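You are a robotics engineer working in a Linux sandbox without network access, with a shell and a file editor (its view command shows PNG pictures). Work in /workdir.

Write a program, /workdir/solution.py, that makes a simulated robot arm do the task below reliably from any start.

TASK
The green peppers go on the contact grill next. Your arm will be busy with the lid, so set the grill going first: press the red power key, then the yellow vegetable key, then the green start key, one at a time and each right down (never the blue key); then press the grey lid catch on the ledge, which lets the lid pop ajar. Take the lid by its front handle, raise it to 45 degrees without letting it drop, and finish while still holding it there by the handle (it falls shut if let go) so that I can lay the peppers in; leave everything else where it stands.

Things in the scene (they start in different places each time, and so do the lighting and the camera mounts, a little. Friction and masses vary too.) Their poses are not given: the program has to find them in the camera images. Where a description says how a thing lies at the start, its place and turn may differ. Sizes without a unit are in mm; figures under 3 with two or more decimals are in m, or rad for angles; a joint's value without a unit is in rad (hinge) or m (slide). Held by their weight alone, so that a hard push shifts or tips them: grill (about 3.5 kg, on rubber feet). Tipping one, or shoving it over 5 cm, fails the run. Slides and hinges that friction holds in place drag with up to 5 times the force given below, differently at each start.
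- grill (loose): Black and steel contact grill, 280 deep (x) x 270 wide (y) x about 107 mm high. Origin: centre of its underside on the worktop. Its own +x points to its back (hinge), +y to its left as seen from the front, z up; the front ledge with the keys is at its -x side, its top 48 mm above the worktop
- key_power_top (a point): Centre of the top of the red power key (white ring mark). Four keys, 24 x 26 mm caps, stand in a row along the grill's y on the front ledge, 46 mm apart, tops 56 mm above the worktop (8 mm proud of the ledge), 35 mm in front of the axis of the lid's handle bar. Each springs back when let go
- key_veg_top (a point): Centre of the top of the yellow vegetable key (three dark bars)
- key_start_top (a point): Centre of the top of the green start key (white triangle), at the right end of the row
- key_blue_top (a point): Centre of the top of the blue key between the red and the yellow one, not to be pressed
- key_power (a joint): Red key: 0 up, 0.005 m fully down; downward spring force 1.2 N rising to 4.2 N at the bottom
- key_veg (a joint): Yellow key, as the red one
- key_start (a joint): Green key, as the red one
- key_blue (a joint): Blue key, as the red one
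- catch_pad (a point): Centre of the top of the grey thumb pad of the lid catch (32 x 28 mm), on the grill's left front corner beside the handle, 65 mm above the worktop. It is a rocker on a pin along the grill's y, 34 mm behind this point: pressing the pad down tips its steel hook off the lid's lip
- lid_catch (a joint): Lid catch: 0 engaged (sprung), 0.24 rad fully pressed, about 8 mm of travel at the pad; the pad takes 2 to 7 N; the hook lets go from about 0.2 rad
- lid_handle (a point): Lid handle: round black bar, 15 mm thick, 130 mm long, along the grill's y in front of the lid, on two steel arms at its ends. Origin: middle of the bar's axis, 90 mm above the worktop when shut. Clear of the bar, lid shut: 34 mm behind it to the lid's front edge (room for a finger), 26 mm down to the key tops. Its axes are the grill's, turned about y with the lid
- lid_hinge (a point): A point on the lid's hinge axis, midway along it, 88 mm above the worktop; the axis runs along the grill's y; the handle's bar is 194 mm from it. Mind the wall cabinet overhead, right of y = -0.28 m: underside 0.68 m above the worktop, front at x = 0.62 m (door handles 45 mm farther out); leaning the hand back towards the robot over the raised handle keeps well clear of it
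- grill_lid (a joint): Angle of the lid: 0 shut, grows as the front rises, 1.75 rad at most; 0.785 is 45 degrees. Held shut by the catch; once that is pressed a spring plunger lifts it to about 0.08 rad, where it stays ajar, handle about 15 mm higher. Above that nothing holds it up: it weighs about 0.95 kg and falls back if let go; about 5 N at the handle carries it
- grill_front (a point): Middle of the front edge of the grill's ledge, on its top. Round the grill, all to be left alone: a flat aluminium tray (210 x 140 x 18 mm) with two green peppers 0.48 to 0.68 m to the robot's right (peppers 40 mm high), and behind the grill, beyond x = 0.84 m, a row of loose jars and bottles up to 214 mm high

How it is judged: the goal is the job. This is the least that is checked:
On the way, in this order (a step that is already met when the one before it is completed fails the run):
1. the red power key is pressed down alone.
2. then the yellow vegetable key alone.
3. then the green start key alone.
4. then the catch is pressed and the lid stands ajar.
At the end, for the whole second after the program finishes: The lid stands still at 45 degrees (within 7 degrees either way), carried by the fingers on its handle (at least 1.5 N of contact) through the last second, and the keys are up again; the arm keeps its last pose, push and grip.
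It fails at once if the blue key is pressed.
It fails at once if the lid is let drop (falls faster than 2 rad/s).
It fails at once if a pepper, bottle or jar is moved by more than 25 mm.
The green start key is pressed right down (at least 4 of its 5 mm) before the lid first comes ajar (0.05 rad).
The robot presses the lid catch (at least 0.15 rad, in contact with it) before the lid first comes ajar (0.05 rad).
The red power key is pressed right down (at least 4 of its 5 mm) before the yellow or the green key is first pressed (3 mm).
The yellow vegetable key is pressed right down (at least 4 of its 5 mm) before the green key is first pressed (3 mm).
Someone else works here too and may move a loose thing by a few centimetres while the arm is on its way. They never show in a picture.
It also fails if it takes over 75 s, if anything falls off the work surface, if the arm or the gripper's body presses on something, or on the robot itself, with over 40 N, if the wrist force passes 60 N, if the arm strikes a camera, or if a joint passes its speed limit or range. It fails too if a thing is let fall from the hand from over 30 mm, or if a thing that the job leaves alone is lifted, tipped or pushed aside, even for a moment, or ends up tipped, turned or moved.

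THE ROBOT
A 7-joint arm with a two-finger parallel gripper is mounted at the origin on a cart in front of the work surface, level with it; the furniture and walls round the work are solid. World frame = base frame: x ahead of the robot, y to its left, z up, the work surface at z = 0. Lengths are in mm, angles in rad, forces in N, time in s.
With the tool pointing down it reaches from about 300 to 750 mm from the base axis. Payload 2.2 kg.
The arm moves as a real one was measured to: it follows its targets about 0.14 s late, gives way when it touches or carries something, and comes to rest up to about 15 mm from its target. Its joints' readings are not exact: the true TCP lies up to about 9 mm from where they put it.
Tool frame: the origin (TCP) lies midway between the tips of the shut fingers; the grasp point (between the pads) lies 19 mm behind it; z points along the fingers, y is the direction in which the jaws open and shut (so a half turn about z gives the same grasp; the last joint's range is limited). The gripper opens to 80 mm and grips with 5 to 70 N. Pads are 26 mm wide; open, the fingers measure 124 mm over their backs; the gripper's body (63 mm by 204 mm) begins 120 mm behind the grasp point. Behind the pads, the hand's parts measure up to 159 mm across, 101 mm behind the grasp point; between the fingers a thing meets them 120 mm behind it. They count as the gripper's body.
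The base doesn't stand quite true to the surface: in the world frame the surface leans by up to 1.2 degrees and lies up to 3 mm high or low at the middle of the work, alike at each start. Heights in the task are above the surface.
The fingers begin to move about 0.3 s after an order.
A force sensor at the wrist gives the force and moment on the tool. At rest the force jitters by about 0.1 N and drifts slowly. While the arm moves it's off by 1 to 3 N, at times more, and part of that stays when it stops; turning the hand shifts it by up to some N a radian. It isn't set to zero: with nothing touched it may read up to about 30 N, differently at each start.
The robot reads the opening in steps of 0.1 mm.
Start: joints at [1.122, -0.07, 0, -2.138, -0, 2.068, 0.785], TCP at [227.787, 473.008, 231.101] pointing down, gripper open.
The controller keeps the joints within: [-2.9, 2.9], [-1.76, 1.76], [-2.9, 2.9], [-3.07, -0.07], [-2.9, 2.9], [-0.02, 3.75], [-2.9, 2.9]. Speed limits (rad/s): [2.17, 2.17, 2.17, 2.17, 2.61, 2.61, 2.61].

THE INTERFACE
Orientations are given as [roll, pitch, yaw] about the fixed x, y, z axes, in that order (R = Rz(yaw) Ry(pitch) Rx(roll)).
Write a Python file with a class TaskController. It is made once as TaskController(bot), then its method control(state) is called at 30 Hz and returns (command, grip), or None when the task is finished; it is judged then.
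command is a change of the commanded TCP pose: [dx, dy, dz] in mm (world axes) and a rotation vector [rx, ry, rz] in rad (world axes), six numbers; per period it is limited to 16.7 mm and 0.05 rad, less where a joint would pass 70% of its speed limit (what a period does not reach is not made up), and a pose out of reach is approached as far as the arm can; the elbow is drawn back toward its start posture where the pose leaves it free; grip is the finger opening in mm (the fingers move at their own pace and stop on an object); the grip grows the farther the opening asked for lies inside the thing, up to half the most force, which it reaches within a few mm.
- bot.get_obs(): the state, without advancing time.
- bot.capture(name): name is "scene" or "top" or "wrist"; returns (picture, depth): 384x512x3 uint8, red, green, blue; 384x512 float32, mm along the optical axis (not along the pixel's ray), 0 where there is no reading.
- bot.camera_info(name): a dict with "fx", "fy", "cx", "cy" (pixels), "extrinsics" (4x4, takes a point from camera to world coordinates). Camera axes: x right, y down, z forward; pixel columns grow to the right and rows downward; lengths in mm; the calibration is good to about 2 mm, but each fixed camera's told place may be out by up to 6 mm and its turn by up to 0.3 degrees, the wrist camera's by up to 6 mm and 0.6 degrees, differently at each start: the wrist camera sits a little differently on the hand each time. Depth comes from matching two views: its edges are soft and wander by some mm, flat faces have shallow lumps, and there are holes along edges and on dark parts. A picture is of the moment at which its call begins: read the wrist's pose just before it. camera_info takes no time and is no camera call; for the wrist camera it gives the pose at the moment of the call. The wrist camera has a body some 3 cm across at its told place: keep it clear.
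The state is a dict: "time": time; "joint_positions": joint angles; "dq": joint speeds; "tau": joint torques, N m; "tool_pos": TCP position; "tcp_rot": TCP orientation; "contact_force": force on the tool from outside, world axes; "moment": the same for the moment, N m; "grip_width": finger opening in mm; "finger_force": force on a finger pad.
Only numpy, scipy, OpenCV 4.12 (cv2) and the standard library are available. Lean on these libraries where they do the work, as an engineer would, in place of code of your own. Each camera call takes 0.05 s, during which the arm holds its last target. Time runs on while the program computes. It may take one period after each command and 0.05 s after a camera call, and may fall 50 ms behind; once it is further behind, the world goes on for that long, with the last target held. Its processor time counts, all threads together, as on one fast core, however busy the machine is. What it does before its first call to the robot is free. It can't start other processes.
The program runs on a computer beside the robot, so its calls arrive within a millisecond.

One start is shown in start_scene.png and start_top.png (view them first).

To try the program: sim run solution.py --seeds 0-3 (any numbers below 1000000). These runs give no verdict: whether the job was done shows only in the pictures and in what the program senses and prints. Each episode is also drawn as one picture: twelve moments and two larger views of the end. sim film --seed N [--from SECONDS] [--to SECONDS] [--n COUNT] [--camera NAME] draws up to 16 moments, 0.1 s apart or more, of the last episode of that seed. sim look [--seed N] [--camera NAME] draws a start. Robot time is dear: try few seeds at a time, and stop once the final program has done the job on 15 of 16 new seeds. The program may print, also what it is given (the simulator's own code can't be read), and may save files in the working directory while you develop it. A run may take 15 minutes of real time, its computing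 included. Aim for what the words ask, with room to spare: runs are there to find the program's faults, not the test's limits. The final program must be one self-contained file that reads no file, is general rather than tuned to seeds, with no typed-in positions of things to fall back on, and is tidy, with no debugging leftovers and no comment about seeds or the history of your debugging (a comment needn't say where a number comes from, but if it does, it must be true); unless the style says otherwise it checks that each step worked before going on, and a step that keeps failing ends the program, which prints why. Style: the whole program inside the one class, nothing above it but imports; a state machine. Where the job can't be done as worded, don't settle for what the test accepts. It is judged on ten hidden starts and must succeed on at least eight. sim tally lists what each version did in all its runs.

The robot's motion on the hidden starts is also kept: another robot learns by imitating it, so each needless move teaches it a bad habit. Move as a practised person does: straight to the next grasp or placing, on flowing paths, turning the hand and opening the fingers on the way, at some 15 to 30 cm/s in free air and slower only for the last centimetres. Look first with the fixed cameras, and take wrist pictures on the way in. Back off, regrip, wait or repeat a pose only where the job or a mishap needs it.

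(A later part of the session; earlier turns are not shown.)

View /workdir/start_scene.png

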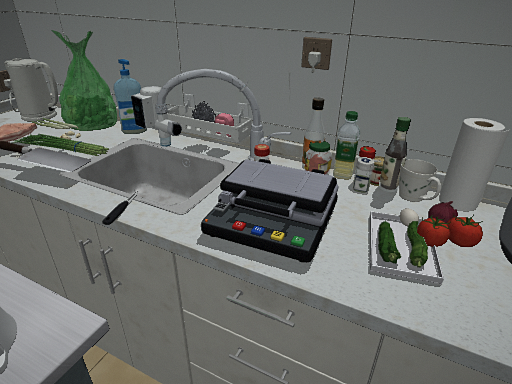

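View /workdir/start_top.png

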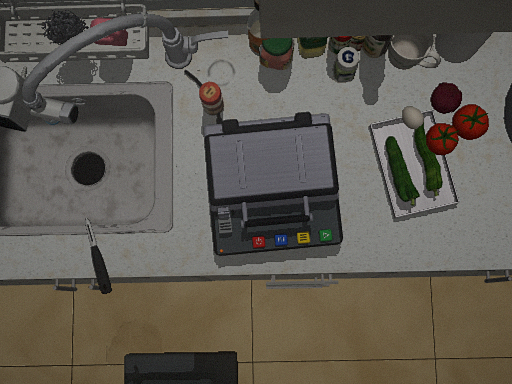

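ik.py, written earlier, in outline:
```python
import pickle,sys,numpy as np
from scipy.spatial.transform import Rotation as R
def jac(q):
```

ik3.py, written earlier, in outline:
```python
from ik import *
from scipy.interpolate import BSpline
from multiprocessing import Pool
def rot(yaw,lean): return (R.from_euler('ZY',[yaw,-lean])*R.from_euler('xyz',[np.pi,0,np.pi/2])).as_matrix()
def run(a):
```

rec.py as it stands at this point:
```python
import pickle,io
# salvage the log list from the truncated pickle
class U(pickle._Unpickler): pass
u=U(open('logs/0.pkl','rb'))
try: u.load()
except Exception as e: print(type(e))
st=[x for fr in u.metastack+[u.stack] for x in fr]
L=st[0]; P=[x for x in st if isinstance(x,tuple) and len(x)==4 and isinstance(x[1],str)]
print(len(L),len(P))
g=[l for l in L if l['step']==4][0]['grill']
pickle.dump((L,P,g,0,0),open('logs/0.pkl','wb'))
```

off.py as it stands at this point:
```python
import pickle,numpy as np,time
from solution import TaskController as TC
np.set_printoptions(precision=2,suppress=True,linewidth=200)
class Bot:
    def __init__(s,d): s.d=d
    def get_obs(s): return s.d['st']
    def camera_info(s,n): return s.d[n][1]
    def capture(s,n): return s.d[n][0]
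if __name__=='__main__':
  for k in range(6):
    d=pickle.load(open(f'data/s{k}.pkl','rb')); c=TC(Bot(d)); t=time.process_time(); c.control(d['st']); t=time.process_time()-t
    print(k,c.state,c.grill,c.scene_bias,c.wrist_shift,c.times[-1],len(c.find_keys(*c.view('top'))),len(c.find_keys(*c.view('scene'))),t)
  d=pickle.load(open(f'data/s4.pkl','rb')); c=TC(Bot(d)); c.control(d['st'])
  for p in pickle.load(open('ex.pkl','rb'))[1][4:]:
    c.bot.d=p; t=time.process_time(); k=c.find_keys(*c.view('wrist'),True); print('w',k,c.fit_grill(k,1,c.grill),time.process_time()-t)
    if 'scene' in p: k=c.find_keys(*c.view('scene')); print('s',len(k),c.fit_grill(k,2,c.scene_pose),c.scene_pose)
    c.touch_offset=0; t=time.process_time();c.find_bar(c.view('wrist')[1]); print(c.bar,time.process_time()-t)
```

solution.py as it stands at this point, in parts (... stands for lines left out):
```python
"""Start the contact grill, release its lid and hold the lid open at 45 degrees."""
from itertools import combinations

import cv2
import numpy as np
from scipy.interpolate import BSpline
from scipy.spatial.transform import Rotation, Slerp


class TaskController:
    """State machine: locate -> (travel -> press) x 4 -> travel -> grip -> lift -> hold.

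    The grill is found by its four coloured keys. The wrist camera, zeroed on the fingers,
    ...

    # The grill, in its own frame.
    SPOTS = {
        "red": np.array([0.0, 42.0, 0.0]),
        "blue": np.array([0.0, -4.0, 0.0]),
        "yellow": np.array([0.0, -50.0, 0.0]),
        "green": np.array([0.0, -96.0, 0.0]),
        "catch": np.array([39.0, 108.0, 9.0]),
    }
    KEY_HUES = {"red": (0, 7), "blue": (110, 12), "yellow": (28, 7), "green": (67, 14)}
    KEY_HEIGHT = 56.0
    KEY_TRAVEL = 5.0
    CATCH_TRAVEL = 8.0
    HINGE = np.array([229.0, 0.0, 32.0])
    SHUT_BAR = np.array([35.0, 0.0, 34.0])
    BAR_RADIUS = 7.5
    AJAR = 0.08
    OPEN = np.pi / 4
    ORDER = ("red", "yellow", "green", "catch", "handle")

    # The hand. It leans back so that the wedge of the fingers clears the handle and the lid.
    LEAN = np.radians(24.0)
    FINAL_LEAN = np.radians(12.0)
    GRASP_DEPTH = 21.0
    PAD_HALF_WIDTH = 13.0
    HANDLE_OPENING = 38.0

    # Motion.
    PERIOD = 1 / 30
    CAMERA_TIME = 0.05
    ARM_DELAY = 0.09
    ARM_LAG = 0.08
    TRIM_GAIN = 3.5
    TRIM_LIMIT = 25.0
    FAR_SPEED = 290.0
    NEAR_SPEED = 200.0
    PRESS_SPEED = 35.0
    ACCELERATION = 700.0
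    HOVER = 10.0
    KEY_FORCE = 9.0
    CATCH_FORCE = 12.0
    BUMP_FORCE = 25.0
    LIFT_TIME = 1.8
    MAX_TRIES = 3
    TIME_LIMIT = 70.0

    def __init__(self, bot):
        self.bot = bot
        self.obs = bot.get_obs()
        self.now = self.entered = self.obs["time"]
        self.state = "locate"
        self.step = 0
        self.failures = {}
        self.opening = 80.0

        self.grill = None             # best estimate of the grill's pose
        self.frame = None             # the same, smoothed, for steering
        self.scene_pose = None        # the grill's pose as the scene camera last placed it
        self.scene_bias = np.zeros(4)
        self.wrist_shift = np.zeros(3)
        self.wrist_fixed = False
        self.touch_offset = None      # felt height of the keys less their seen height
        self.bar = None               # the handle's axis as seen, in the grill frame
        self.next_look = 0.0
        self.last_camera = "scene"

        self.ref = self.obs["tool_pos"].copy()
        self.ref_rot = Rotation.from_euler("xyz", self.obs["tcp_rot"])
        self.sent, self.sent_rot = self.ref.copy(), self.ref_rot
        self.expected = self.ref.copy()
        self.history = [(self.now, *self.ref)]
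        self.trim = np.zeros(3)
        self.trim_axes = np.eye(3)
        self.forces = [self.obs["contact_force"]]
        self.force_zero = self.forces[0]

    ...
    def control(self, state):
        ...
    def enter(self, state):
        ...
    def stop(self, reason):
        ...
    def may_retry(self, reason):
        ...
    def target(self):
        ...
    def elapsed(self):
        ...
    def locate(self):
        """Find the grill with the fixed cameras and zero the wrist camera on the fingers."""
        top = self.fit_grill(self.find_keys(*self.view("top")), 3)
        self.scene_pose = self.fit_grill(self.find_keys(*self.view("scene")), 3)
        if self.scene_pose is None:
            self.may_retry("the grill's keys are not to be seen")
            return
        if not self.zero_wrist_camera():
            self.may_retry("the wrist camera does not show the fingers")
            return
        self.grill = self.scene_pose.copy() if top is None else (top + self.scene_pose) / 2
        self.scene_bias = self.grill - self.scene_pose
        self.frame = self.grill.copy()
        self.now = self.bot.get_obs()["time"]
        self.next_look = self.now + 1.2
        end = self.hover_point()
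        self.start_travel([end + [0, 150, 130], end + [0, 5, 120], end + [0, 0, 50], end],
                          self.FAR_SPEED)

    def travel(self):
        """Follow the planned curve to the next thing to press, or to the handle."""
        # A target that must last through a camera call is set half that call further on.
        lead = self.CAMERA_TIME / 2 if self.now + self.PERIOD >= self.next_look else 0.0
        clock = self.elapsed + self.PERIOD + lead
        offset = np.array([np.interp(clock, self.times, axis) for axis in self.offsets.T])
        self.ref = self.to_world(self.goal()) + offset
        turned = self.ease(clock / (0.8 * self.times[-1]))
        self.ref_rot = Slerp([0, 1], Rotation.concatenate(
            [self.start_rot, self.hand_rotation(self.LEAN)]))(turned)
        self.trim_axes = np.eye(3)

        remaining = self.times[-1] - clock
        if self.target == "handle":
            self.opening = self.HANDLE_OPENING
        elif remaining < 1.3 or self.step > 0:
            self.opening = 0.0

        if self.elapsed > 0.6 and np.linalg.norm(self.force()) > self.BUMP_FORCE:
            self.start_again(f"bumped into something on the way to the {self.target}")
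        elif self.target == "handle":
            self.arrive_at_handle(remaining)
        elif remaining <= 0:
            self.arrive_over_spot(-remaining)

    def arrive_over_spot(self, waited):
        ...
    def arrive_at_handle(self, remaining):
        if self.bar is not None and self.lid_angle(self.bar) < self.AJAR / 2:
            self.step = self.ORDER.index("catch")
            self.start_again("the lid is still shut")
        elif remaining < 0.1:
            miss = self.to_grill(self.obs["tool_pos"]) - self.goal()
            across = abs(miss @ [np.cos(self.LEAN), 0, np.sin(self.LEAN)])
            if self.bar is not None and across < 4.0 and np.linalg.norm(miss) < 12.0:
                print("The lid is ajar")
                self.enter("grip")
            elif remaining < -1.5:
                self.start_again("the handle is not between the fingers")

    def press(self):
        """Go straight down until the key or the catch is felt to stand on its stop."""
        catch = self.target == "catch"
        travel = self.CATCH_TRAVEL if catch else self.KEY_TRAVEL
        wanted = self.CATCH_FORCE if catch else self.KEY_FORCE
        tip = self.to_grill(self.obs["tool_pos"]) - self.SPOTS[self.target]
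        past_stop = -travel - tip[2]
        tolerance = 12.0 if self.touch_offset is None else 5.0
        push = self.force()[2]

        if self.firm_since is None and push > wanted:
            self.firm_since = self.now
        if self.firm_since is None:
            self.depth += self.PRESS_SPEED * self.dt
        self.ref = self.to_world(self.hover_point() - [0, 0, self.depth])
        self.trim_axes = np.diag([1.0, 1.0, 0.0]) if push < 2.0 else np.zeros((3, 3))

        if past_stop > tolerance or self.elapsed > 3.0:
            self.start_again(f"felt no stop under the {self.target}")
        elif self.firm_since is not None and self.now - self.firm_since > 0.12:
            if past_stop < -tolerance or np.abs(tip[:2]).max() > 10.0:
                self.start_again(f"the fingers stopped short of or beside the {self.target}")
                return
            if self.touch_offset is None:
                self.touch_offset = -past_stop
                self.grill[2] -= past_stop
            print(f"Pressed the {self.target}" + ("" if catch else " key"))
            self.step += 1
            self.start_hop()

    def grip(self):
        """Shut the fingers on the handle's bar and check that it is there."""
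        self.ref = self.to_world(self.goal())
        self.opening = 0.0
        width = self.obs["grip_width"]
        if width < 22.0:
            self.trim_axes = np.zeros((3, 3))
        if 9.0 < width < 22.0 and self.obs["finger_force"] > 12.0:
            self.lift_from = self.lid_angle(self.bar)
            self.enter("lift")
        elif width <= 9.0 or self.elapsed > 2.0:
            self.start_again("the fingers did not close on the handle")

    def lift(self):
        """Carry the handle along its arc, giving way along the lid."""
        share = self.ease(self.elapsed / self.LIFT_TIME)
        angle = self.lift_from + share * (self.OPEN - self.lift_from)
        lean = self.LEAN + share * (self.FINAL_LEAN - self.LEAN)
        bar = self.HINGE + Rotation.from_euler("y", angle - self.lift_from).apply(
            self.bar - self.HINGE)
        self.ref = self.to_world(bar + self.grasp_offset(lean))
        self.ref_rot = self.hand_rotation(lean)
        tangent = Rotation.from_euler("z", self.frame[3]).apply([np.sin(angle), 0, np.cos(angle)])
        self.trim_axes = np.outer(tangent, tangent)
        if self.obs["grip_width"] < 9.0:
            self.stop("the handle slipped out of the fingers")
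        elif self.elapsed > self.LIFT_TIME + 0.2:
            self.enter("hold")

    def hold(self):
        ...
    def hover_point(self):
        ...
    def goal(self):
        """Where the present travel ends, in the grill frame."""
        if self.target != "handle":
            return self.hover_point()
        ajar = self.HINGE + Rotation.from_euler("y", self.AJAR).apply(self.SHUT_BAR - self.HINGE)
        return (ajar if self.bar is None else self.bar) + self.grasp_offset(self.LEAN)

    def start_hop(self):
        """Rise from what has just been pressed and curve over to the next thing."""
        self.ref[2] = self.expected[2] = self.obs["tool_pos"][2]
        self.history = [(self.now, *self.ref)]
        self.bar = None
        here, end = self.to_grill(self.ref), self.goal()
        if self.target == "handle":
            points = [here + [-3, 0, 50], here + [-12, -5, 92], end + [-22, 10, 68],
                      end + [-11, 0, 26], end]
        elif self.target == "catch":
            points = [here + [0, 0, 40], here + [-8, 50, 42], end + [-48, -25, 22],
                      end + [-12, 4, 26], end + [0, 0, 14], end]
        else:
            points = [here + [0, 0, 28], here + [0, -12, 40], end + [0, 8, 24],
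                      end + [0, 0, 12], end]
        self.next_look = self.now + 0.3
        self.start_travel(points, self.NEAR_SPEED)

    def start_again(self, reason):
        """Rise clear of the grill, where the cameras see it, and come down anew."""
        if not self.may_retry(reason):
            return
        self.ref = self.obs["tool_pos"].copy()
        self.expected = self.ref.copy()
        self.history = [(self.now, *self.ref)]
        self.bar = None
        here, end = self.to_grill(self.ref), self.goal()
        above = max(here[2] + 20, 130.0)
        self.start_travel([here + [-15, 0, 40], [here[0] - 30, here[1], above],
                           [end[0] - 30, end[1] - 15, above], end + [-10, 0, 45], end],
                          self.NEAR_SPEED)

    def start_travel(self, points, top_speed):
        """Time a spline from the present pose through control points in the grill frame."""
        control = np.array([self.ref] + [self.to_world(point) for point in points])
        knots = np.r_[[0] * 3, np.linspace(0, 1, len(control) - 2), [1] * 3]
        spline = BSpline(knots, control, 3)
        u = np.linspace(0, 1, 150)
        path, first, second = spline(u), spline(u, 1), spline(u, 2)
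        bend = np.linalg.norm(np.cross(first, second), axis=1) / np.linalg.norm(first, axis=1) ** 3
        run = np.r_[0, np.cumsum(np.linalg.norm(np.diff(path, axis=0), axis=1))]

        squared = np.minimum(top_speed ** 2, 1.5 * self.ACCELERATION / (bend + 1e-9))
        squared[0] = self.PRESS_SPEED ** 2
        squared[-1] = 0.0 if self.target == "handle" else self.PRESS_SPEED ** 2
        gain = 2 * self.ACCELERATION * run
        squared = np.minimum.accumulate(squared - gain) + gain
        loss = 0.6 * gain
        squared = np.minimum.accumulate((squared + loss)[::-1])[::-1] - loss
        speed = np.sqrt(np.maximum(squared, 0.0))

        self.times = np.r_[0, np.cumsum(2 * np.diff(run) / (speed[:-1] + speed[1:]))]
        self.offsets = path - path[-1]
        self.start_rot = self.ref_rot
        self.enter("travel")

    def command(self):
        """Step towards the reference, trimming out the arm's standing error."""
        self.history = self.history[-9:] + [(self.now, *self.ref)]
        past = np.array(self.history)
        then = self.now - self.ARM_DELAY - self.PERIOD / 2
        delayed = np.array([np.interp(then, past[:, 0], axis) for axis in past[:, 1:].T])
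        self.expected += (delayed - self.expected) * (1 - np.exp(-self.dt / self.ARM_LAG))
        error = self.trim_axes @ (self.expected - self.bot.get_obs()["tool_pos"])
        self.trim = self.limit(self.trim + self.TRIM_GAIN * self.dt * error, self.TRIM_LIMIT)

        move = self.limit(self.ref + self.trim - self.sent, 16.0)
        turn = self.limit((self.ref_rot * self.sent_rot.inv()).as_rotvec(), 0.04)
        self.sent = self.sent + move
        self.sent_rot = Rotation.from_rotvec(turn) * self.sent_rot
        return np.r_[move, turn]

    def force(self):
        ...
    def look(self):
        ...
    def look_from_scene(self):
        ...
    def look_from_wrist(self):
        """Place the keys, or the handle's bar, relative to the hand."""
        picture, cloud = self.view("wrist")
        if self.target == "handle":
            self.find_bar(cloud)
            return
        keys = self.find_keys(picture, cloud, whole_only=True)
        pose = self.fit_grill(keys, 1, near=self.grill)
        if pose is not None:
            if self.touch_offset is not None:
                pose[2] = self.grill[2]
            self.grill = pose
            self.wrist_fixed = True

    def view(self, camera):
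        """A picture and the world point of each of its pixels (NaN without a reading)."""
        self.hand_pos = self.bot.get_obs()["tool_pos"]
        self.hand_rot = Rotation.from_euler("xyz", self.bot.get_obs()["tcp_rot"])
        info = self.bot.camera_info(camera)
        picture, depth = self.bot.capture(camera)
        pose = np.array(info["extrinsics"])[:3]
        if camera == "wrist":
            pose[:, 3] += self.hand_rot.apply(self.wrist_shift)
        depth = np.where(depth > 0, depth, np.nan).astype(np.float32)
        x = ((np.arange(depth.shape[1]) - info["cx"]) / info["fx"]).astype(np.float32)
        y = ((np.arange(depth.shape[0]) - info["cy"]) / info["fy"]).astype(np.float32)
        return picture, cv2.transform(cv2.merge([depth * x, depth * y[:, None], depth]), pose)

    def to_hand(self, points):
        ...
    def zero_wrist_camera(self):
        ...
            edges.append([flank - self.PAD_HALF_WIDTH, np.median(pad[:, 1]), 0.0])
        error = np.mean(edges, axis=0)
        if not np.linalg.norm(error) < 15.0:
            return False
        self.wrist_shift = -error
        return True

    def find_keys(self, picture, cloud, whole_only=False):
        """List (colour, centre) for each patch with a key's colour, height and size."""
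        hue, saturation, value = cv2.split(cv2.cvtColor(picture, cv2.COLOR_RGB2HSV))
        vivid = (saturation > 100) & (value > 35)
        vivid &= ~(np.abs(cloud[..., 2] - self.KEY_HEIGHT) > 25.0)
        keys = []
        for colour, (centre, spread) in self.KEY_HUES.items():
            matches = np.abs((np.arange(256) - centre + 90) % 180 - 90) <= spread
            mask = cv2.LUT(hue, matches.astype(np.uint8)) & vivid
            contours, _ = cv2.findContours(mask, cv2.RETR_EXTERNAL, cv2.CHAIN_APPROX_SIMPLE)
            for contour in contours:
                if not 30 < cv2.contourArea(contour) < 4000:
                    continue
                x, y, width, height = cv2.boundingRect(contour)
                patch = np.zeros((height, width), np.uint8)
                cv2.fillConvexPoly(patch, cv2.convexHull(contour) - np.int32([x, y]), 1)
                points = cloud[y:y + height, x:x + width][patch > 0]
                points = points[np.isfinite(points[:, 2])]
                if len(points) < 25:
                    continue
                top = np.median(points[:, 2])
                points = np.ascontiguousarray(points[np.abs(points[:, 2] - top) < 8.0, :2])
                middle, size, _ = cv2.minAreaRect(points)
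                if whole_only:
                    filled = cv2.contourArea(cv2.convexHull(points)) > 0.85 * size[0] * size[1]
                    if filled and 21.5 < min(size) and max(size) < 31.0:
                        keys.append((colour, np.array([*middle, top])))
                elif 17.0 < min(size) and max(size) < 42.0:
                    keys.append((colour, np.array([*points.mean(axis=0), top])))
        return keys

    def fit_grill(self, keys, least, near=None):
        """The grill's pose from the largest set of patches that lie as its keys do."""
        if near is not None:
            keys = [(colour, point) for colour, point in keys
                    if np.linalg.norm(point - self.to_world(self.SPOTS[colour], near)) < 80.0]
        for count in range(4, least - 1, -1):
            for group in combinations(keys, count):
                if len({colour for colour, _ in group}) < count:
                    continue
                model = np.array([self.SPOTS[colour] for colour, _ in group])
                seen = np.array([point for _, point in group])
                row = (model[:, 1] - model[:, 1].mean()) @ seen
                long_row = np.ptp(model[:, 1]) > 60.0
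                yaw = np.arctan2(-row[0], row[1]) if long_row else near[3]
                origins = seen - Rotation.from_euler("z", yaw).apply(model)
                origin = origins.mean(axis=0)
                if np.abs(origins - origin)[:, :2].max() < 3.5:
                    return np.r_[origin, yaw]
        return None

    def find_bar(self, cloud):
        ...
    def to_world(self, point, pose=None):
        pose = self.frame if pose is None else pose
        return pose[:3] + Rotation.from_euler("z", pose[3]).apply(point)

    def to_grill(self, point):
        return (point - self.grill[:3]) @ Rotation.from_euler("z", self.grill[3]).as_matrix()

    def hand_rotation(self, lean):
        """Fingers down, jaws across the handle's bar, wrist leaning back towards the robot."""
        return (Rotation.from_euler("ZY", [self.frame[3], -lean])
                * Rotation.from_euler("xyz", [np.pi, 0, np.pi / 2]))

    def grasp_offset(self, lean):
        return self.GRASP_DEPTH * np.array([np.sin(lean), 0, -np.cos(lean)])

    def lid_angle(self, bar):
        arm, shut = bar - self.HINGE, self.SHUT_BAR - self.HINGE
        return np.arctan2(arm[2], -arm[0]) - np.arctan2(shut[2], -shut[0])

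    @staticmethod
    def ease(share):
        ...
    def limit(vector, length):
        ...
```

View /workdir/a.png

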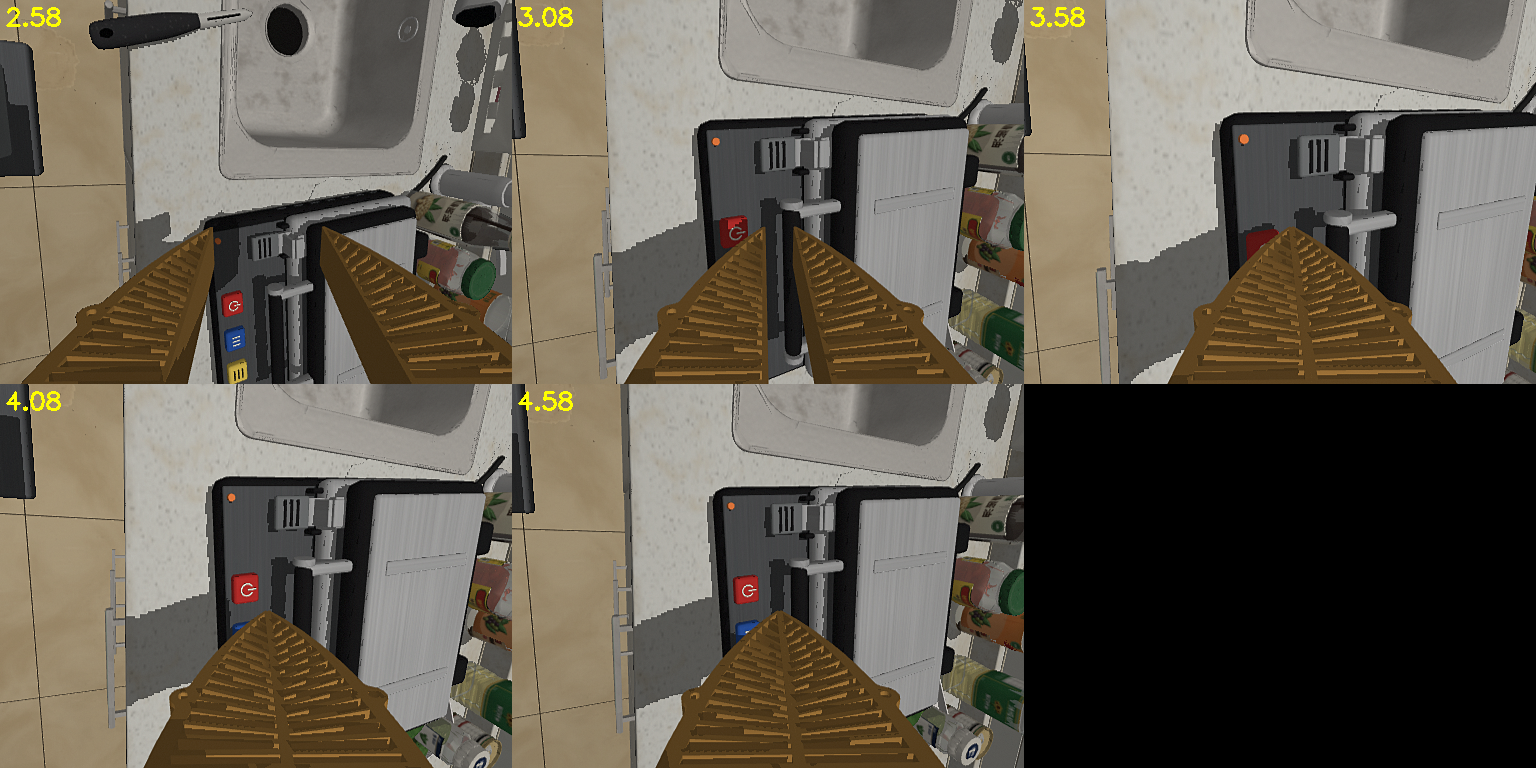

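```bash
cd /workdir; sed 's/                if whole_only:/                print("  ",colour,np.round(middle,1),np.round(size,1),round(float(top),1),round(cv2.contourArea(cv2.convexHull(points))\/size[0]\/size[1],2),points.mean(0).round(1),len(points))\n                if whole_only:/' solution.py > s2.py; python3 - <<'E'
import pickle,s2
c=s2.TaskController.__new__(s2.TaskController)
L,P,*_=pickle.load(open('logs/0.pkl','rb'))
for p in P:
    print(p[0],p[1]); c.find_keys(p[2],p[3],True)
E
```

```text
0.0 top
   red [ 483.5 -215.5] [26.1 26.7] 46.3 0.92 [ 483.3 -215. ] 157
   red [ 681.8 -693.8] [ 65.9 135.6] 49.1 0.87 [ 678.2 -687. ] 1071
   red [ 753.8 -676.3] [53.9 59.1] 43.8 0.8 [ 751.1 -673.4] 421
   red [ 837.9 -231.6] [30.6 65.3] 68.7 0.63 [ 835.8 -229.1] 142
   red [882.   29.4] [19.3 57.2] 79.0 0.59 [884.9  23.2] 67
   blue [ 488.2 -260.6] [26.7 24.1] 48.8 0.93 [ 488.1 -260.8] 150
   yellow [ 491.9 -307.6] [24.4 26.7] 50.0 0.91 [ 492.  -306.7] 155
   yellow [ 864.3 -391.1] [54.7 16.6] 50.5 0.66 [ 863.7 -387.7] 77
   green [ 497.3 -353.2] [23.6 27.3] 47.5 0.94 [ 496.7 -353.2] 154
0.0 scene
   red [ 480.6 -217.3] [36.6 27.5] 56.3 0.82 [ 476.2 -219.3] 94
   red [ 695.5 -679.8] [144.4 147.1] 50.9 0.7 [ 677.7 -686.9] 1040
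   blue [ 479. -265.] [29.8 27.9] 57.5 0.83 [ 477.7 -266.4] 99
   blue [822.9 403. ] [110.4  21.5] 46.6 0.64 [822.6 424.7] 53
   yellow [ 484.5 -310.2] [32.2 27.2] 57.9 0.81 [ 481.9 -311.9] 107
   green [ 492.4 -355.5] [33.8 26.5] 57.0 0.82 [ 488.  -357.1] 102
   green [749.6 632.3] [13.1 70.4] 57.3 0.66 [749.9 629.5] 48
   green [784.7 573.7] [18.8 68.8] 58.6 0.82 [784.8 573.8] 89
0.0 wrist
1.35 scene
   red [ 482.3 -217.4] [37.8 29. ] 54.8 0.79 [ 477.4 -218.3] 96
   red [ 690.6 -699.4] [117.  153.8] 51.1 0.76 [ 677. -688.] 1032
   blue [ 481.5 -263.7] [32.3 27.8] 56.8 0.78 [ 478.6 -266.1] 98
   blue [823.8 398.1] [ 15.7 117.2] 47.2 0.55 [821.8 426.8] 50
   yellow [ 485.1 -309.8] [31.1 30. ] 57.6 0.79 [ 482.3 -311.8] 106
   yellow [ 903.6 -498.8] [57.6 53.5] 71.5 0.76 [ 900.9 -498.9] 115
   green [ 492.1 -355.7] [32.5 26.6] 56.5 0.8 [ 488.7 -356.7] 103
   green [774.8 595.5] [ 40.3 151.4] 58.2 0.67 [778.3 589.8] 157
1.9667 scene
   red [ 482.5 -218.1] [38.5 26.6] 56.1 0.78 [ 476.4 -219.1] 95
   red [ 696.5 -700.1] [118.5 167. ] 50.8 0.72 [ 678.1 -687.1] 994
   blue [ 481.6 -263.5] [32.7 27.9] 56.4 0.79 [ 478.7 -265.8] 100
   blue [823.6 417.2] [19.3 70.1] 47.0 0.64 [822.5 426.5] 49
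   yellow [ 487.8 -310.4] [31.1 28.8] 57.2 0.78 [ 483.  -311.4] 107
   green [ 491.3 -355.9] [32.6 26.7] 57.2 0.8 [ 488.1 -356.9] 103
   green [765.1 576.2] [ 57.7 116. ] 70.9 0.8 [770.2 590.4] 114
2.5833 wrist
   red [ 478.8 -220.2] [25.6 31.3] 59.5 0.88 [ 477.3 -216.7] 505
   red [ 818.3 -245.1] [ 6.8 25.9] 54.5 0.65 [ 816.2 -241.2] 59
   red [ 818.7 -229.1] [36.2  6.4] 67.2 0.79 [ 818.  -230.8] 168
   red [ 827.3 -204.1] [28.9  5.7] 68.5 0.74 [ 827.5 -204.1] 162
   red [ 824.8 -211.4] [28.8  5.4] 49.3 0.74 [ 824.3 -213.3] 138
   blue [ 483.6 -265.6] [26.5 31.6] 60.3 0.89 [ 481.8 -262.3] 478
   yellow [ 487.9 -311.9] [26.7 33.1] 60.8 0.86 [ 486.2 -307.6] 445
   yellow [ 826.9 -243.9] [24.7 49.9] 47.3 0.52 [ 817.1 -238.7] 165
   yellow [ 845.4 -194.8] [28.9  6.3] 47.1 0.65 [ 837.5 -194.3] 63
2.8333 scene
   red [ 480.3 -219.6] [33.4 26.7] 55.8 0.86 [ 475.7 -220.2] 94
   red [ 703.3 -680.2] [141.6 145.8] 50.9 0.71 [ 678. -688.] 1013
   blue [ 483.2 -263. ] [34.8 29.4] 54.9 0.81 [ 480.3 -264.9] 100
   blue [824.9 428.1] [11.9 73.7] 43.0 0.7 [823.5 432.3] 48
   yellow [ 487.2 -311. ] [30.9 29.6] 58.3 0.75 [ 481.7 -312. ] 107
   green [ 491.7 -355.7] [33.1 26.7] 56.5 0.79 [ 488.4 -356.8] 103
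   green [749.9 630.1] [14.2 65.9] 61.7 0.71 [750.9 625.3] 45
   green [797.5 565.5] [18.6 99.6] 60.7 0.7 [796.5 567.8] 110
3.0833 wrist
   red [ 818.7 -246. ] [ 8.6 31.2] 52.1 0.72 [ 816.  -243.2] 138
   red [ 478.4 -219.1] [25.8 28.3] 58.1 0.79 [ 475.7 -216.2] 779
   red [ 815.9 -238.2] [10.9 34.9] 65.9 0.64 [ 815.9 -235.8] 242
   red [ 824.8 -208.4] [35.4  6.2] 53.2 0.77 [ 824.9 -208.5] 271
   yellow [ 812.2 -237.3] [27.  65.6] 50.0 0.6 [ 815.2 -238.8] 275
   yellow [ 844.1 -193.7] [27.3  4.2] 44.4 0.63 [ 837.  -194.6] 59
   green [ 862.6 -400.3] [19.5 66. ] 80.9 0.73 [ 855.7 -389.4] 289
   green [ 880.4 -366.1] [49.5  6.2] 76.4 0.67 [ 875.7 -365.5] 110
3.3333 scene
   red [ 480.1 -218.1] [40.5 27.8] 55.7 0.77 [ 476.3 -219.4] 97
   red [ 700.1 -701.7] [120.  173.5] 51.1 0.72 [ 677.8 -687.8] 1040
   blue [ 484.  -265.2] [32.  28.1] 56.9 0.74 [ 478.6 -265.9] 100
   yellow [ 486.9 -310.8] [30.2 30.1] 57.1 0.78 [ 482.6 -311.5] 106
   green [ 492.7 -355.4] [33.9 26.6] 56.0 0.81 [ 489.  -356.4] 101
3.5833 wrist
   red [ 810.1 -237.3] [15.8 45.6] 56.0 0.6 [ 812.7 -240.5] 89
   red [ 473.5 -208.9] [28.4 12.6] 57.2 0.66 [ 472.6 -209.6] 477
   yellow [ 811.9 -230.8] [18.5 49.1] 57.7 0.55 [ 814.5 -236.2] 148
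3.8333 scene
   red [ 480.8 -217.6] [35.6 29.7] 55.7 0.83 [ 476.  -219.4] 97
   red [ 693.2 -682.4] [136.  147.4] 50.9 0.72 [ 677.9 -688. ] 976
   blue [ 481.2 -263.8] [33.2 27.8] 56.7 0.77 [ 478.7 -265.8] 100
   yellow [ 485.2 -311.1] [28.8 25.8] 57.9 0.84 [ 481.8 -312.1] 106
   green [ 490.6 -356.2] [32.1 26.5] 57.3 0.8 [ 487.6 -357.2] 102
4.0833 wrist
   red [ 815.5 -245. ] [ 7.5 25.8] 53.8 0.72 [ 813.9 -242.9] 154
   red [ 817.6 -240.6] [ 9.4 31.9] 66.3 0.74 [ 815.7 -238. ] 216
   red [ 478.6 -219.1] [25.9 27.6] 58.2 0.94 [ 476.5 -217.7] 819
   red [ 823.3 -212.1] [27.3  5. ] 44.3 0.78 [ 823.1 -213. ] 173
   red [ 826.3 -205.8] [28.3  5.8] 57.9 0.74 [ 826.1 -206.3] 194
   blue [ 474.3 -253.3] [16.3  5.8] 56.5 0.8 [ 473.4 -253.3] 66
   yellow [ 813.3 -237.2] [24.5 67.7] 50.8 0.58 [ 814.6 -240.5] 315
   yellow [ 846.2 -194.5] [32.6  3. ] 43.5 0.67 [ 838.4 -195.1] 60
   green [ 855.7 -392.1] [51.2 11.9] 80.0 0.73 [ 854.5 -388. ] 217
   green [ 879.3 -365.1] [28.1  2.7] 76.8 0.78 [ 879.3 -365.1] 66
4.3333 scene
   red [ 482.  -217.8] [39.  27.1] 56.0 0.82 [ 476.  -219.2] 96
   red [ 702.2 -702. ] [118.9 178.1] 50.6 0.72 [ 679.2 -687.8] 993
   blue [ 480.8 -263.9] [31.6 28.3] 56.9 0.84 [ 478.1 -266.1] 100
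   blue [824.6 408.9] [ 20.7 100.1] 46.7 0.72 [822.1 425.2] 57
   yellow [ 486.1 -311.5] [30.2 27.8] 58.4 0.79 [ 481.5 -312.3] 105
   green [ 492.3 -355.6] [32.2 26.6] 57.6 0.78 [ 487.6 -357.2] 103
   green [752.8 627.3] [13.2 72.3] 57.3 0.86 [752.5 624.4] 59
   green [796.3 559.6] [18.6 87.9] 64.6 0.73 [796.1 562.4] 92
4.5833 wrist
   red [ 814.8 -244.4] [ 5.5 24.2] 52.7 0.79 [ 814.6 -244. ] 122
   red [ 816.7 -240.1] [10.3 34. ] 66.4 0.7 [ 815.1 -239. ] 184
   red [ 478.3 -219.4] [26.5 27.3] 58.1 0.92 [ 476.2 -218.3] 697
   red [ 823.3 -212.4] [27.6  3.7] 45.1 0.79 [ 823.3 -212.7] 99
   red [ 826.3 -206.6] [28.4  5.9] 58.8 0.76 [ 825.6 -207.2] 182
   blue [ 476.5 -256.1] [27.3 11.3] 58.3 0.64 [ 475.9 -256.7] 230
   yellow [ 814.6 -244.1] [20.2 54. ] 49.0 0.66 [ 815.6 -241.4] 250
   yellow [ 847.  -195.1] [32.6  4. ] 43.3 0.57 [ 836.2 -195.7] 46
   green [ 859.  -396.6] [14.  57.8] 80.0 0.8 [ 854.5 -389.5] 197
   green [ 886.2 -366.4] [ 2.7 39.8] 77.0 0.7 [ 882.8 -366.4] 70
4.8333 scene
   red [ 479.8 -217.8] [34.6 29.8] 55.9 0.82 [ 475.9 -219.3] 96
   red [ 690.2 -699.2] [115.6 153. ] 50.8 0.77 [ 677.8 -688.8] 977
   blue [ 480.6 -264.2] [30.1 27.8] 56.8 0.83 [ 478.2 -266.1] 100
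   yellow [ 485.1 -309.9] [32.  27.2] 58.0 0.74 [ 481.9 -311.9] 107
   green [ 490.5 -356.3] [29.8 26.5] 57.1 0.84 [ 488. -357.] 103
   green [795.3 553.4] [24.5 62.6] 70.1 0.59 [793.1 567.8] 43
5.0833 wrist
   red [ 474.4 -208. ] [27.5 11.2] 57.1 0.67 [ 472.7 -208.1] 324
5.3333 scene
   red [ 480.4 -218.4] [35.4 27.2] 55.9 0.85 [ 476.1 -219.5] 97
   red [ 705.3 -701.6] [118.1 178.9] 50.7 0.72 [ 680.6 -688.3] 1003
   blue [ 479.3 -265.1] [32.2 27.8] 56.9 0.79 [ 478.  -266.2] 99
   yellow [ 486.5 -311.1] [32.7 29.2] 56.2 0.78 [ 483.5 -311.2] 107
   green [ 491.5 -355.6] [30.3 28.5] 57.3 0.8 [ 487.6 -356.8] 105
   green [786.4 575.5] [18.4 54.2] 58.1 0.75 [785.2 573.5] 65
   green [751.6 632.9] [64.6 11.5] 59.7 0.83 [750.4 629.7] 43
5.5833 wrist
   red [ 474.3 -208.1] [28.7 10.9] 56.7 0.67 [ 472.5 -208.5] 410
5.8333 scene
   red [ 479.9 -218.6] [31.8 29.8] 56.1 0.82 [ 475.7 -219.8] 97
   red [ 696.2 -700.6] [119.  165.7] 50.7 0.75 [ 679.2 -688.6] 1006
   blue [ 479.1 -264.1] [29.4 29.8] 57.0 0.78 [ 478.2 -266.1] 100
   yellow [ 486.2 -311.9] [28.7 27.4] 58.1 0.82 [ 481.8 -312.1] 106
   green [ 491.2 -355.9] [31.9 26.6] 57.6 0.78 [ 487.2 -357.3] 102
   green [749.3 629.2] [12.9 65.6] 61.9 0.81 [749.6 623.5] 46
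   green [785.1 574.9] [15.5 54.7] 56.4 0.82 [785.1 575.1] 72
7.3167 wrist
   red [ 474.5 -208.6] [28.9 10.9] 56.6 0.7 [ 472.9 -208.2] 439
7.5667 scene
   red [ 480.8 -217.8] [40.  27.1] 56.1 0.8 [ 476.3 -219. ] 96
   red [ 706.4 -680.1] [142.9 139.9] 51.2 0.71 [ 678.  -688.3] 981
   blue [ 481.8 -263.2] [33.3 26. ] 56.1 0.83 [ 479.1 -265.6] 100
   yellow [ 485.3 -310.8] [26.7 28.9] 58.1 0.82 [ 481.9 -312.1] 106
   green [ 492.6 -355.5] [33.6 26.7] 57.2 0.79 [ 488. -357.] 103
   green [751.1 629.3] [12.1 70.9] 58.0 0.86 [751.4 624.6] 54
   green [785.8 576.7] [17.8 70.9] 54.8 0.78 [786.1 574.5] 82
7.8167 wrist
   red [ 477.7 -219.1] [26.2 27.3] 56.6 0.93 [ 475.6 -218.6] 1382
   blue [ 796.3 -461.1] [ 4.2 29.3] 59.8 0.86 [ 796.  -459.9] 110
   blue [ 482.2 -265. ] [26.6 28.3] 57.7 0.92 [ 479.8 -263.3] 1208
   yellow [ 478.5 -298.8] [18.2  6.4] 56.4 0.86 [ 477.4 -298.9] 112
```

```bash
cd /workdir; python3 - <<'E'
import re
s=open('solution.py').read()
def rep(a,b):
    global s
    assert s.count(a)==1,(s.count(a),a); s=s.replace(a,b)
a=s.index('    def find_keys'); b=s.index('    def fit_grill')
s=s[:a]+'''    def find_keys(self, picture, cloud):
        """List (colour, centre of top) for each patch that looks like a whole key."""
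        hue, saturation, value = cv2.split(cv2.cvtColor(picture, cv2.COLOR_RGB2HSV))
        vivid = (saturation > 100) & (value > 35)
        keys = []
        for colour, (centre, spread) in self.KEY_HUES.items():
            matches = np.abs((np.arange(256) - centre + 90) % 180 - 90) <= spread
            mask = cv2.LUT(hue, matches.astype(np.uint8)) & vivid
            contours, _ = cv2.findContours(mask, cv2.RETR_EXTERNAL, cv2.CHAIN_APPROX_SIMPLE)
            for contour in contours:
                if 30 < cv2.contourArea(contour) < 4000:
                    point = self.measure_key(contour, cloud)
                    if point is not None:
                        keys.append((colour, point))
        return keys

    def measure_key(self, contour, cloud):
        """The centre of a key's top, or None if the patch lacks a key's height and size."""
        x, y, width, height = cv2.boundingRect(contour)
        patch = np.zeros((height, width), np.uint8)
        cv2.fillConvexPoly(patch, cv2.convexHull(contour) - np.int32([x, y]), 1)
        rows, columns = np.nonzero(patch)
        heights = cloud[rows + y, columns + x, 2]
        heights = heights[np.isfinite(heights)]
        if len(heights) < 20:
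            return None
        top = np.percentile(heights, 60)
        if abs(top - self.KEY_HEIGHT) > 22.0:
            return None
        # The outline of the cap, sides included, is centred on the cap's half height.
        ray = self.pixel_to_ray @ [columns.mean() + x, rows.mean() + y, 1.0]
        depth = (top - self.KEY_PROUD / 2 - self.eye[2]) / ray[2]
        area = len(rows) * depth ** 2 * abs(np.linalg.det(self.pixel_to_ray) / ray[2])
        sides = self.KEY_PROUD * np.hypot(*ray[:2]) / abs(ray[2])
        fill = area / (self.KEY_SIZE * (self.KEY_SIZE + sides))
        if not 0.8 < fill < 1.4:
            return None
        return np.r_[self.eye[:2] + depth * ray[:2], top]

'''+s[b:]
rep('''        depth = np.where(depth''','''        self.eye = pose[:, 3]
        self.pixel_to_ray = pose[:, :3] @ np.linalg.inv(
            [[info["fx"], 0, info["cx"]], [0, info["fy"], info["cy"]], [0, 0, 1]])
        depth = np.where(depth''')
rep("self.find_keys(picture, cloud, whole_only=True)","self.find_keys(picture, cloud)")
rep("    KEY_TRAVEL =","    KEY_SIZE = 25.0\n    KEY_PROUD = 8.0\n    KEY_TRAVEL =")
rep('''    LEAN = np.radians(24.0)
    FINAL_LEAN = np.radians(12.0)
''','''    LEAN = np.radians(9.0)
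''')
rep('''        lean = self.LEAN + share * (self.FINAL_LEAN - self.LEAN)
''','')
rep('''self.grasp_offset(lean))
        self.ref_rot = self.hand_rotation(lean)
''','''self.GRASP)
''')
rep('''self.lid_angle(
            self.to_grill(self.obs["tool_pos"]) - self.grasp_offset(self.FINAL_LEAN))''','''self.lid_angle(self.to_grill(self.obs["tool_pos"]) - self.GRASP)''')
rep("self.grasp_offset(self.LEAN)","self.GRASP")
rep('''    def grasp_offset(self, lean):
        return self.GRASP_DEPTH * np.array([np.sin(lean), 0, -np.cos(lean)])

''','')
rep("    GRASP_DEPTH = 21.0\n","    GRASP = 23.0 * np.array([np.sin(LEAN), 0.0, -np.cos(LEAN)])  # from the bar to the TCP\n")
rep('''        turned = self.ease(clock / (0.8 * self.times[-1]))
        self.ref_rot = Slerp([0, 1], Rotation.concatenate(
            [self.start_rot, self.hand_rotation(self.LEAN)]))(turned)
''','''        share = clock / self.times[-1]
        yaw = self.start_yaw + (self.frame[3] - self.start_yaw) * self.ease(share / 0.75)
        lean = self.start_lean + (self.LEAN - self.start_lean) * self.ease((share - 0.55) / 0.4)
        self.turn = (yaw, lean)
''')
rep("self.start_rot = self.ref_rot","self.start_yaw, self.start_lean = self.turn")
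rep('''        self.ref_rot = Rotation.from_euler("xyz", self.obs["tcp_rot"])
        self.sent, self.sent_rot = self.ref.copy(), self.ref_rot
''','''        self.turn = (self.obs["tcp_rot"][2] - np.pi / 2, 0.0)  # the hand's yaw and lean
        self.sent = self.ref.copy()
        self.sent_rot = Rotation.from_euler("xyz", self.obs["tcp_rot"])
''')
rep("(self.ref_rot * self.sent_rot.inv())","(self.hand_rotation(*self.turn) * self.sent_rot.inv())")
rep("hand_rotation(self, lean)","hand_rotation(self, yaw, lean)")
rep("[self.frame[3], -lean]","[yaw, -lean]")
rep("Rotation, Slerp","Rotation")
rep('''        self.start_travel([end + [0, 150, 130], end + [0, 5, 120], end + [0, 0, 50], end],
                          self.FAR_SPEED)
''','''        # Swing round the base: cutting in close to it would fold the arm into a singular posture.
        between = 0.55 * self.ref + 0.45 * self.to_world(end)
        between[:2] *= self.SWING_RADIUS / np.hypot(*between[:2])
        between[2] = self.ref[2] - 15.0
        self.start_travel([self.to_grill(between), end + [15, 150, 130], end + [0, 5, 115],
                           end + [0, 0, 45], end], self.FAR_SPEED)
''')
rep("    FAR_SPEED = 290.0","    SWING_RADIUS = 540.0\n    FAR_SPEED = 290.0")
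rep("TRIM_LIMIT = 25.0","TRIM_LIMIT = 45.0\n    MAX_STEP = 12.5")
rep("self.sent, 16.0)","self.sent, self.MAX_STEP)")
rep("KEY_FORCE = 9.0","KEY_FORCE = 7.5");rep("CATCH_FORCE = 12.0","CATCH_FORCE = 10.5")
rep("self.depth += self.PRESS_SPEED * self.dt","self.depth += (self.PRESS_SPEED if push < 1.5 else self.TOUCH_SPEED) * self.dt")
rep("    PRESS_SPEED = 35.0","    PRESS_SPEED = 32.0\n    TOUCH_SPEED = 16.0")
rep('"catch": np.array([39.0, 108.0, 9.0])','"catch": np.array([37.0, 108.0, 9.0])')
rep('''        self.ref[2] = self.expected[2] = self.obs["tool_pos"][2]
        self.history = [(self.now, *self.ref)]
        self.bar = None
''','''        self.ease_off()
''')
rep('''        self.ref = self.obs["tool_pos"].copy()
        self.expected = self.ref.copy()
        self.history = [(self.now, *self.ref)]
        self.bar = None
''','''        self.ease_off()
''')
rep('''    def start_hop(self):''','''    def ease_off(self):
        """Take any downward push out of the reference before a new travel."""
        self.ref[2] = self.expected[2] = max(self.ref[2], self.obs["tool_pos"][2])
        self.history = [(self.now, *self.ref)]
        self.bar = None

    def start_hop(self):''')
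open('solution.py','w').write(s)
E
sed 's/        if not 0.8 < fill/        print("   fill %.2f"%fill,(self.eye[:2] + depth * ray[:2]).round(1),round(top,1)) if (self.eye[0] + depth * ray[0])<600 else 0\n        if not 0.8 < fill/' solution.py > s2.py; sed 's/from solution/from s2/; s/,True)/)/; s/,len(c.find_keys.*t)$/)/' off.py > o2.py; python3 o2.py
cat > fake.py <<'E'
from ik import *
import solution,sys
from multiprocessing import Pool
W=np.array([0,1,1,1,1,1,0])
from ik3 import poses
class Bot:
    def __init__(s): s.t=0;s.q=q0.copy();_,s.c,s.M=jac(s.q);s.p=s.c.copy();s.h=[(0,s.c.copy())];s.f=np.zeros(3);s.w=0.;s.ff=0
    def get_obs(s): return dict(time=s.t,tool_pos=s.p.copy(),tcp_rot=R.from_matrix(s.M).as_euler('xyz'),contact_force=s.f.copy(),grip_width=s.w,finger_force=s.ff)
    def adv(s,T):
        for i in range(round(T*300)):
            s.t+=1/300; c=[h for h in s.h[-8:] if h[0]<=s.t-.06] or s.h[-8:][:1]; s.p+=(c[-1][1]-s.p)/300/.08
def run(g):
    pose=np.array([g[0],g[1],54,g[2]]); b=Bot()
    class C(solution.TaskController):
        def view(s,c): b.adv(.05); return None,None
        def find_keys(s,*a): return []
        def fit_grill(s,*a,**k): return pose.copy()
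        def zero_wrist_camera(s): b.adv(.05); return True
        def find_bar(s,c): s.bar=np.array([35.5,0,49.5])
    solution.print=lambda *a:None
    c=C(b); lost=np.zeros(5); pk=np.zeros(5); tr=[]
    while 1:
        r=c.control(b.get_obs())
        if r is None: break
        d=r[0]; qn=stepik(b.q,b.c+d[:3],R.from_rotvec(d[3:]).as_matrix()@b.M,.014,W); m=(abs(qn-b.q)*30/lim).max(); sc=min(1,.7/m)
        pk[c.step]=max(pk[c.step],m); lost[c.step]+=(1-sc)*np.linalg.norm(d[:3]); b.q+=(qn-b.q)*sc; _,b.c,b.M=jac(b.q); b.h.append((b.t,b.c.copy())); b.adv(1/30)
        p=c.to_grill(b.p); tr.append((b.t,c.step,*p))
        b.f[2]=0
        if c.state=='press': b.f[2]=max(0,((1 if c.step==3 else -5)-p[2]))*5
        b.w=15 if c.state in('grip','lift','hold') else 0; b.ff=30
    return b.t,pk,lost,b.q,np.array(tr)
def clear(tr):
    # wedge side lines against the bar (with end caps) and the lid front
    o=[]
    for st in range(5):
        m=99
        for t,_,x,y,z in tr[tr[:,1]==st]:
            bz=49.5 if st==4 else 34
            dy=max(0,abs(y)-13-72)
            if st==4 and abs(y)<35: continue
            h=np.linspace(0,70,30); L=np.radians(9); hw=3+.47*h+(19 if st==4 else 0)
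            for sg in(1,-1):
                X=x-h*np.sin(L)+sg*hw*np.cos(L); Z=z+h*np.cos(L)+sg*hw*np.sin(L)
                m=min(m,np.hypot(np.maximum(np.hypot(X-35,Z-bz)-(10 if abs(y)>50 else 7.5),0),dy).min())
        o.append(m)
    return np.array(o)
if __name__=='__main__':
    with Pool(4) as P:
        for g,(t,pk,lost,q,tr) in zip(poses,P.map(run,poses)): print(g,'%.1f'%t,pk,lost,'q3 %.2f'%q[2],clear(tr))
E
OMP_NUM_THREADS=1 python3 fake.py
```

```text
   fill 1.07 [ 483.9 -214.8] 47.4
   fill 1.03 [ 488.4 -260.7] 50.1
   fill 1.07 [ 492. -307.] 50.6
   fill 1.03 [ 497.2 -353.2] 48.3
   fill 1.02 [ 479.6 -216.9] 56.9
   fill 1.01 [ 482.2 -263.9] 57.5
   fill 1.04 [ 485.7 -310.1] 58.4
   fill 0.96 [ 492.  -355.4] 57.7
0 travel [ 485.18 -258.38   53.37    0.09] [ 2.68  1.33 -4.28  0.  ] [ 3.52 -1.11 -0.  ] 3.4122572430097526
   fill 1.03 [ 443.8 -217.9] 58.7
   fill 1.06 [ 433.3 -262.8] 60.6
   fill 1.06 [ 423.2 -307.8] 60.2
   fill 0.98 [ 412.6 -352.4] 59.4
   fill 1.04 [ 437.6 -214.2] 51.9
   fill 1.08 [ 426.3 -259.4] 53.2
   fill 1.07 [ 416.2 -304.5] 53.3
   fill 1.03 [ 405.7 -350.1] 53.6
1 travel [ 430.95 -257.34   56.35   -0.23] [ 3.36 -1.6   3.36  0.  ] [ 4.85 -0.16 -0.  ] 3.425109266531964
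   fill 1.08 [ 429.9 -253.7] 51.4
   fill 1.07 [ 443.7 -297.7] 51.4
   fill 1.04 [ 457.6 -341.4] 56.5
   fill 1.03 [ 471.3 -385.4] 55.5
   fill 1.01 [ 426.5 -248.5] 56.2
   fill 1.00 [ 440.  -291.8] 56.6
   fill 1.03 [ 455.5 -334.8] 56.4
   fill 0.96 [ 470.4 -377.7] 56.4
2 travel [ 440.94 -290.72   55.05    0.32] [ 1.57 -3.06 -1.36 -0.01] [-0.06  0.48 -0.  ] 3.485417262674428
   fill 1.08 [ 445.5 -243.9] 48.2
   fill 1.10 [ 466.5 -285. ] 49.1
   fill 1.05 [ 487.1 -325.8] 51.9
   fill 1.01 [ 508.4 -367. ] 51.9
   fill 0.92 [ 452.7 -250. ] 53.1
   fill 0.97 [ 475.5 -289.8] 51.9
   fill 1.02 [ 494.4 -332.9] 53.7
   fill 0.98 [ 514.6 -374.4] 54.2
3 travel [ 468.5  -284.47   51.73    0.46] [-3.91  3.1  -1.46  0.01] [ 2.61  4.74 -0.  ] 3.481636325292549
   fill 1.02 [ 413.5 -258.8] 50.6
   fill 1.00 [ 413.3 -304.1] 53.1
   fill 1.04 [ 412.8 -350.6] 52.9
   fill 0.96 [ 412.4 -396.2] 51.6
   fill 1.04 [ 415.9 -258.1] 55.7
   fill 1.01 [ 414.2 -305.2] 57.7
   fill 1.03 [ 414.6 -351.1] 57.6
   fill 0.98 [ 416.3 -396.4] 57.1
4 travel [ 414.2  -300.56   54.53   -0.  ] [-0.98  0.14 -2.48 -0.01] [-1.2   0.57 -0.  ] 3.525571887528589
   fill 1.02 [ 437.4 -250.4] 53.4
   fill 1.02 [ 429.7 -295.6] 52.6
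   fill 0.99 [ 421.  -341.1] 52.6
   fill 1.02 [ 413.4 -386.2] 53.1
   fill 1.08 [ 441.3 -248.5] 53.5
   fill 1.00 [ 435.5 -292.7] 52.7
   fill 1.00 [ 426.6 -338.8] 54.2
   fill 1.01 [ 419.  -384.1] 54.3
5 travel [ 432.59 -290.58   53.32   -0.17] [-2.48 -1.18 -0.36 -0.  ] [-3.97 -0.86 -0.  ] 3.527164833416881
   fill 1.02 [ 413.5 -258.8] 50.6
   fill 1.00 [ 413.3 -304.1] 53.1
   fill 1.04 [ 412.8 -350.6] 52.9
   fill 0.96 [ 412.4 -396.2] 51.6
   fill 1.04 [ 415.9 -258.1] 55.7
   fill 1.01 [ 414.2 -305.2] 57.7
   fill 1.03 [ 414.6 -351.1] 57.6
   fill 0.98 [ 416.3 -396.4] 57.1
w [] None 0.003907115000000072
None 0.002851702000000067
   fill 0.96 [ 418.8 -264.9] 53.1
w [('red', array([ 418.77, -264.86,   53.09]))] [ 418.67 -306.86   53.09   -0.  ] 0.004469964000000104
   fill 1.04 [ 415.5 -258.9] 55.7
   fill 1.02 [ 414.3 -305.2] 57.5
   fill 1.04 [ 415.5 -350.7] 56.8
   fill 0.99 [ 416.6 -396.4] 56.8
s 4 [ 415.19 -300.77   56.71    0.01] [ 415.17 -300.7    57.      0.  ]
[39.29  0.   33.01] 0.0034643330000001527
   fill 0.40 [ 420.3 -256.3] 53.2
w [] None 0.003919033999999932
   fill 1.04 [ 415.6 -258.8] 55.7
   fill 1.02 [ 414.8 -304.8] 57.0
   fill 1.03 [ 414.6 -351.1] 57.6
   fill 0.98 [ 415.5 -396.7] 57.9
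s 4 [ 415.16 -300.87   57.02   -0.  ] [ 415.17 -300.7    57.      0.  ]
[39.29  0.   33.01] 0.002609631999999973
   fill 0.98 [ 417.7 -264.7] 52.5
   fill 0.94 [ 417.6 -310.7] 53.5
   fill 0.13 [ 423.5 -346.2] 54.2
w [('red', array([ 417.74, -264.71,   52.51])), ('blue', array([ 417.57, -310.72,   53.54]))] [ 417.61 -306.72   53.02   -0.  ] 0.005190822000000095
   fill 1.04 [ 415.8 -258.7] 55.5
   fill 1.02 [ 414.1 -305.2] 57.6
   fill 1.04 [ 414.8 -351.1] 57.3
   fill 0.97 [ 415.7 -396.8] 57.6
s 4 [ 415.08 -300.96   57.03    0.  ] [ 415.17 -300.7    57.      0.  ]
[38.16  0.   32.91] 0.003367762999999968
w [] None 0.003040581000000042
   fill 1.03 [ 415.8 -258.8] 55.8
   fill 1.02 [ 414.3 -305.1] 57.5
   fill 1.03 [ 414.9 -350.9] 57.3
   fill 0.98 [ 416.2 -396.5] 57.2
s 4 [ 415.18 -300.83   56.96    0.  ] [ 415.17 -300.7    57.      0.  ]
[38.16  0.   32.91] 0.002609341999999959
(485, -259, 0.09) 19.5 [  0.63   0.41   0.30   0.44   0.38] [  0.00   0.00   0.00   0.00   0.00] q3 -0.02 [ 11.33   8.55   8.87  14.02  19.17]
(425, -258, -0.23) 19.5 [  0.54   0.56   0.24   0.48   0.41] [  0.00   0.00   0.00   0.00   0.00] q3 -0.06 [ 11.32   8.55   8.87  14.02  19.17]
(437, -291, 0.31) 19.6 [  0.95   0.48   0.38   0.50   0.41] [  3.64   0.00   0.00   0.00   0.00] q3 -0.02 [ 11.22   8.55   8.94  14.02  19.28]
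(466, -285, 0.47) 19.6 [  0.90   0.52   0.42   0.54   0.43] [  8.18   0.00   0.00   0.00   0.00] q3 -0.00 [ 11.25   8.55   8.92  14.02  19.28]
(412, -303, 0) 19.6 [  0.70   0.48   0.31   0.48   0.41] [  0.00   0.00   0.00   0.00   0.00] q3 -0.04 [ 11.34   8.55   8.92  14.02  19.28]
(430, -291, -0.17) 19.6 [  0.59   0.48   0.24   0.46   0.39] [  0.00   0.00   0.00   0.00   0.00] q3 -0.04 [ 11.34   8.55   8.92  14.02  19.28]
(400, -250, 0.1) 19.4 [  0.55   0.70   0.31   0.54   0.45] [  0.00   0.00   0.00   0.00   0.00] q3 -0.06 [ 11.33   8.55   8.87  14.02  19.17]
(400, -250, 0.45) 16.8 [  0.58   1.05   0.44   0.55   0.48] [  0.00   7.36   0.00   0.00   0.00] q3 -0.09 [ 11.34   8.65   8.57  13.98  19.17]
(510, -320, 0.5) 19.7 [  0.82   0.57   0.48   0.62   0.48] [  4.06   0.00   0.00   0.00   0.00] q3 0.03 [ 11.32   8.55   8.98  14.02  19.28]
(500, -320, -0.25) 19.7 [  0.40   0.40   0.21   0.40   0.34] [  0.00   0.00   0.00   0.00   0.00] q3 -0.02 [ 11.31   8.55   8.98  14.02  19.28]
```

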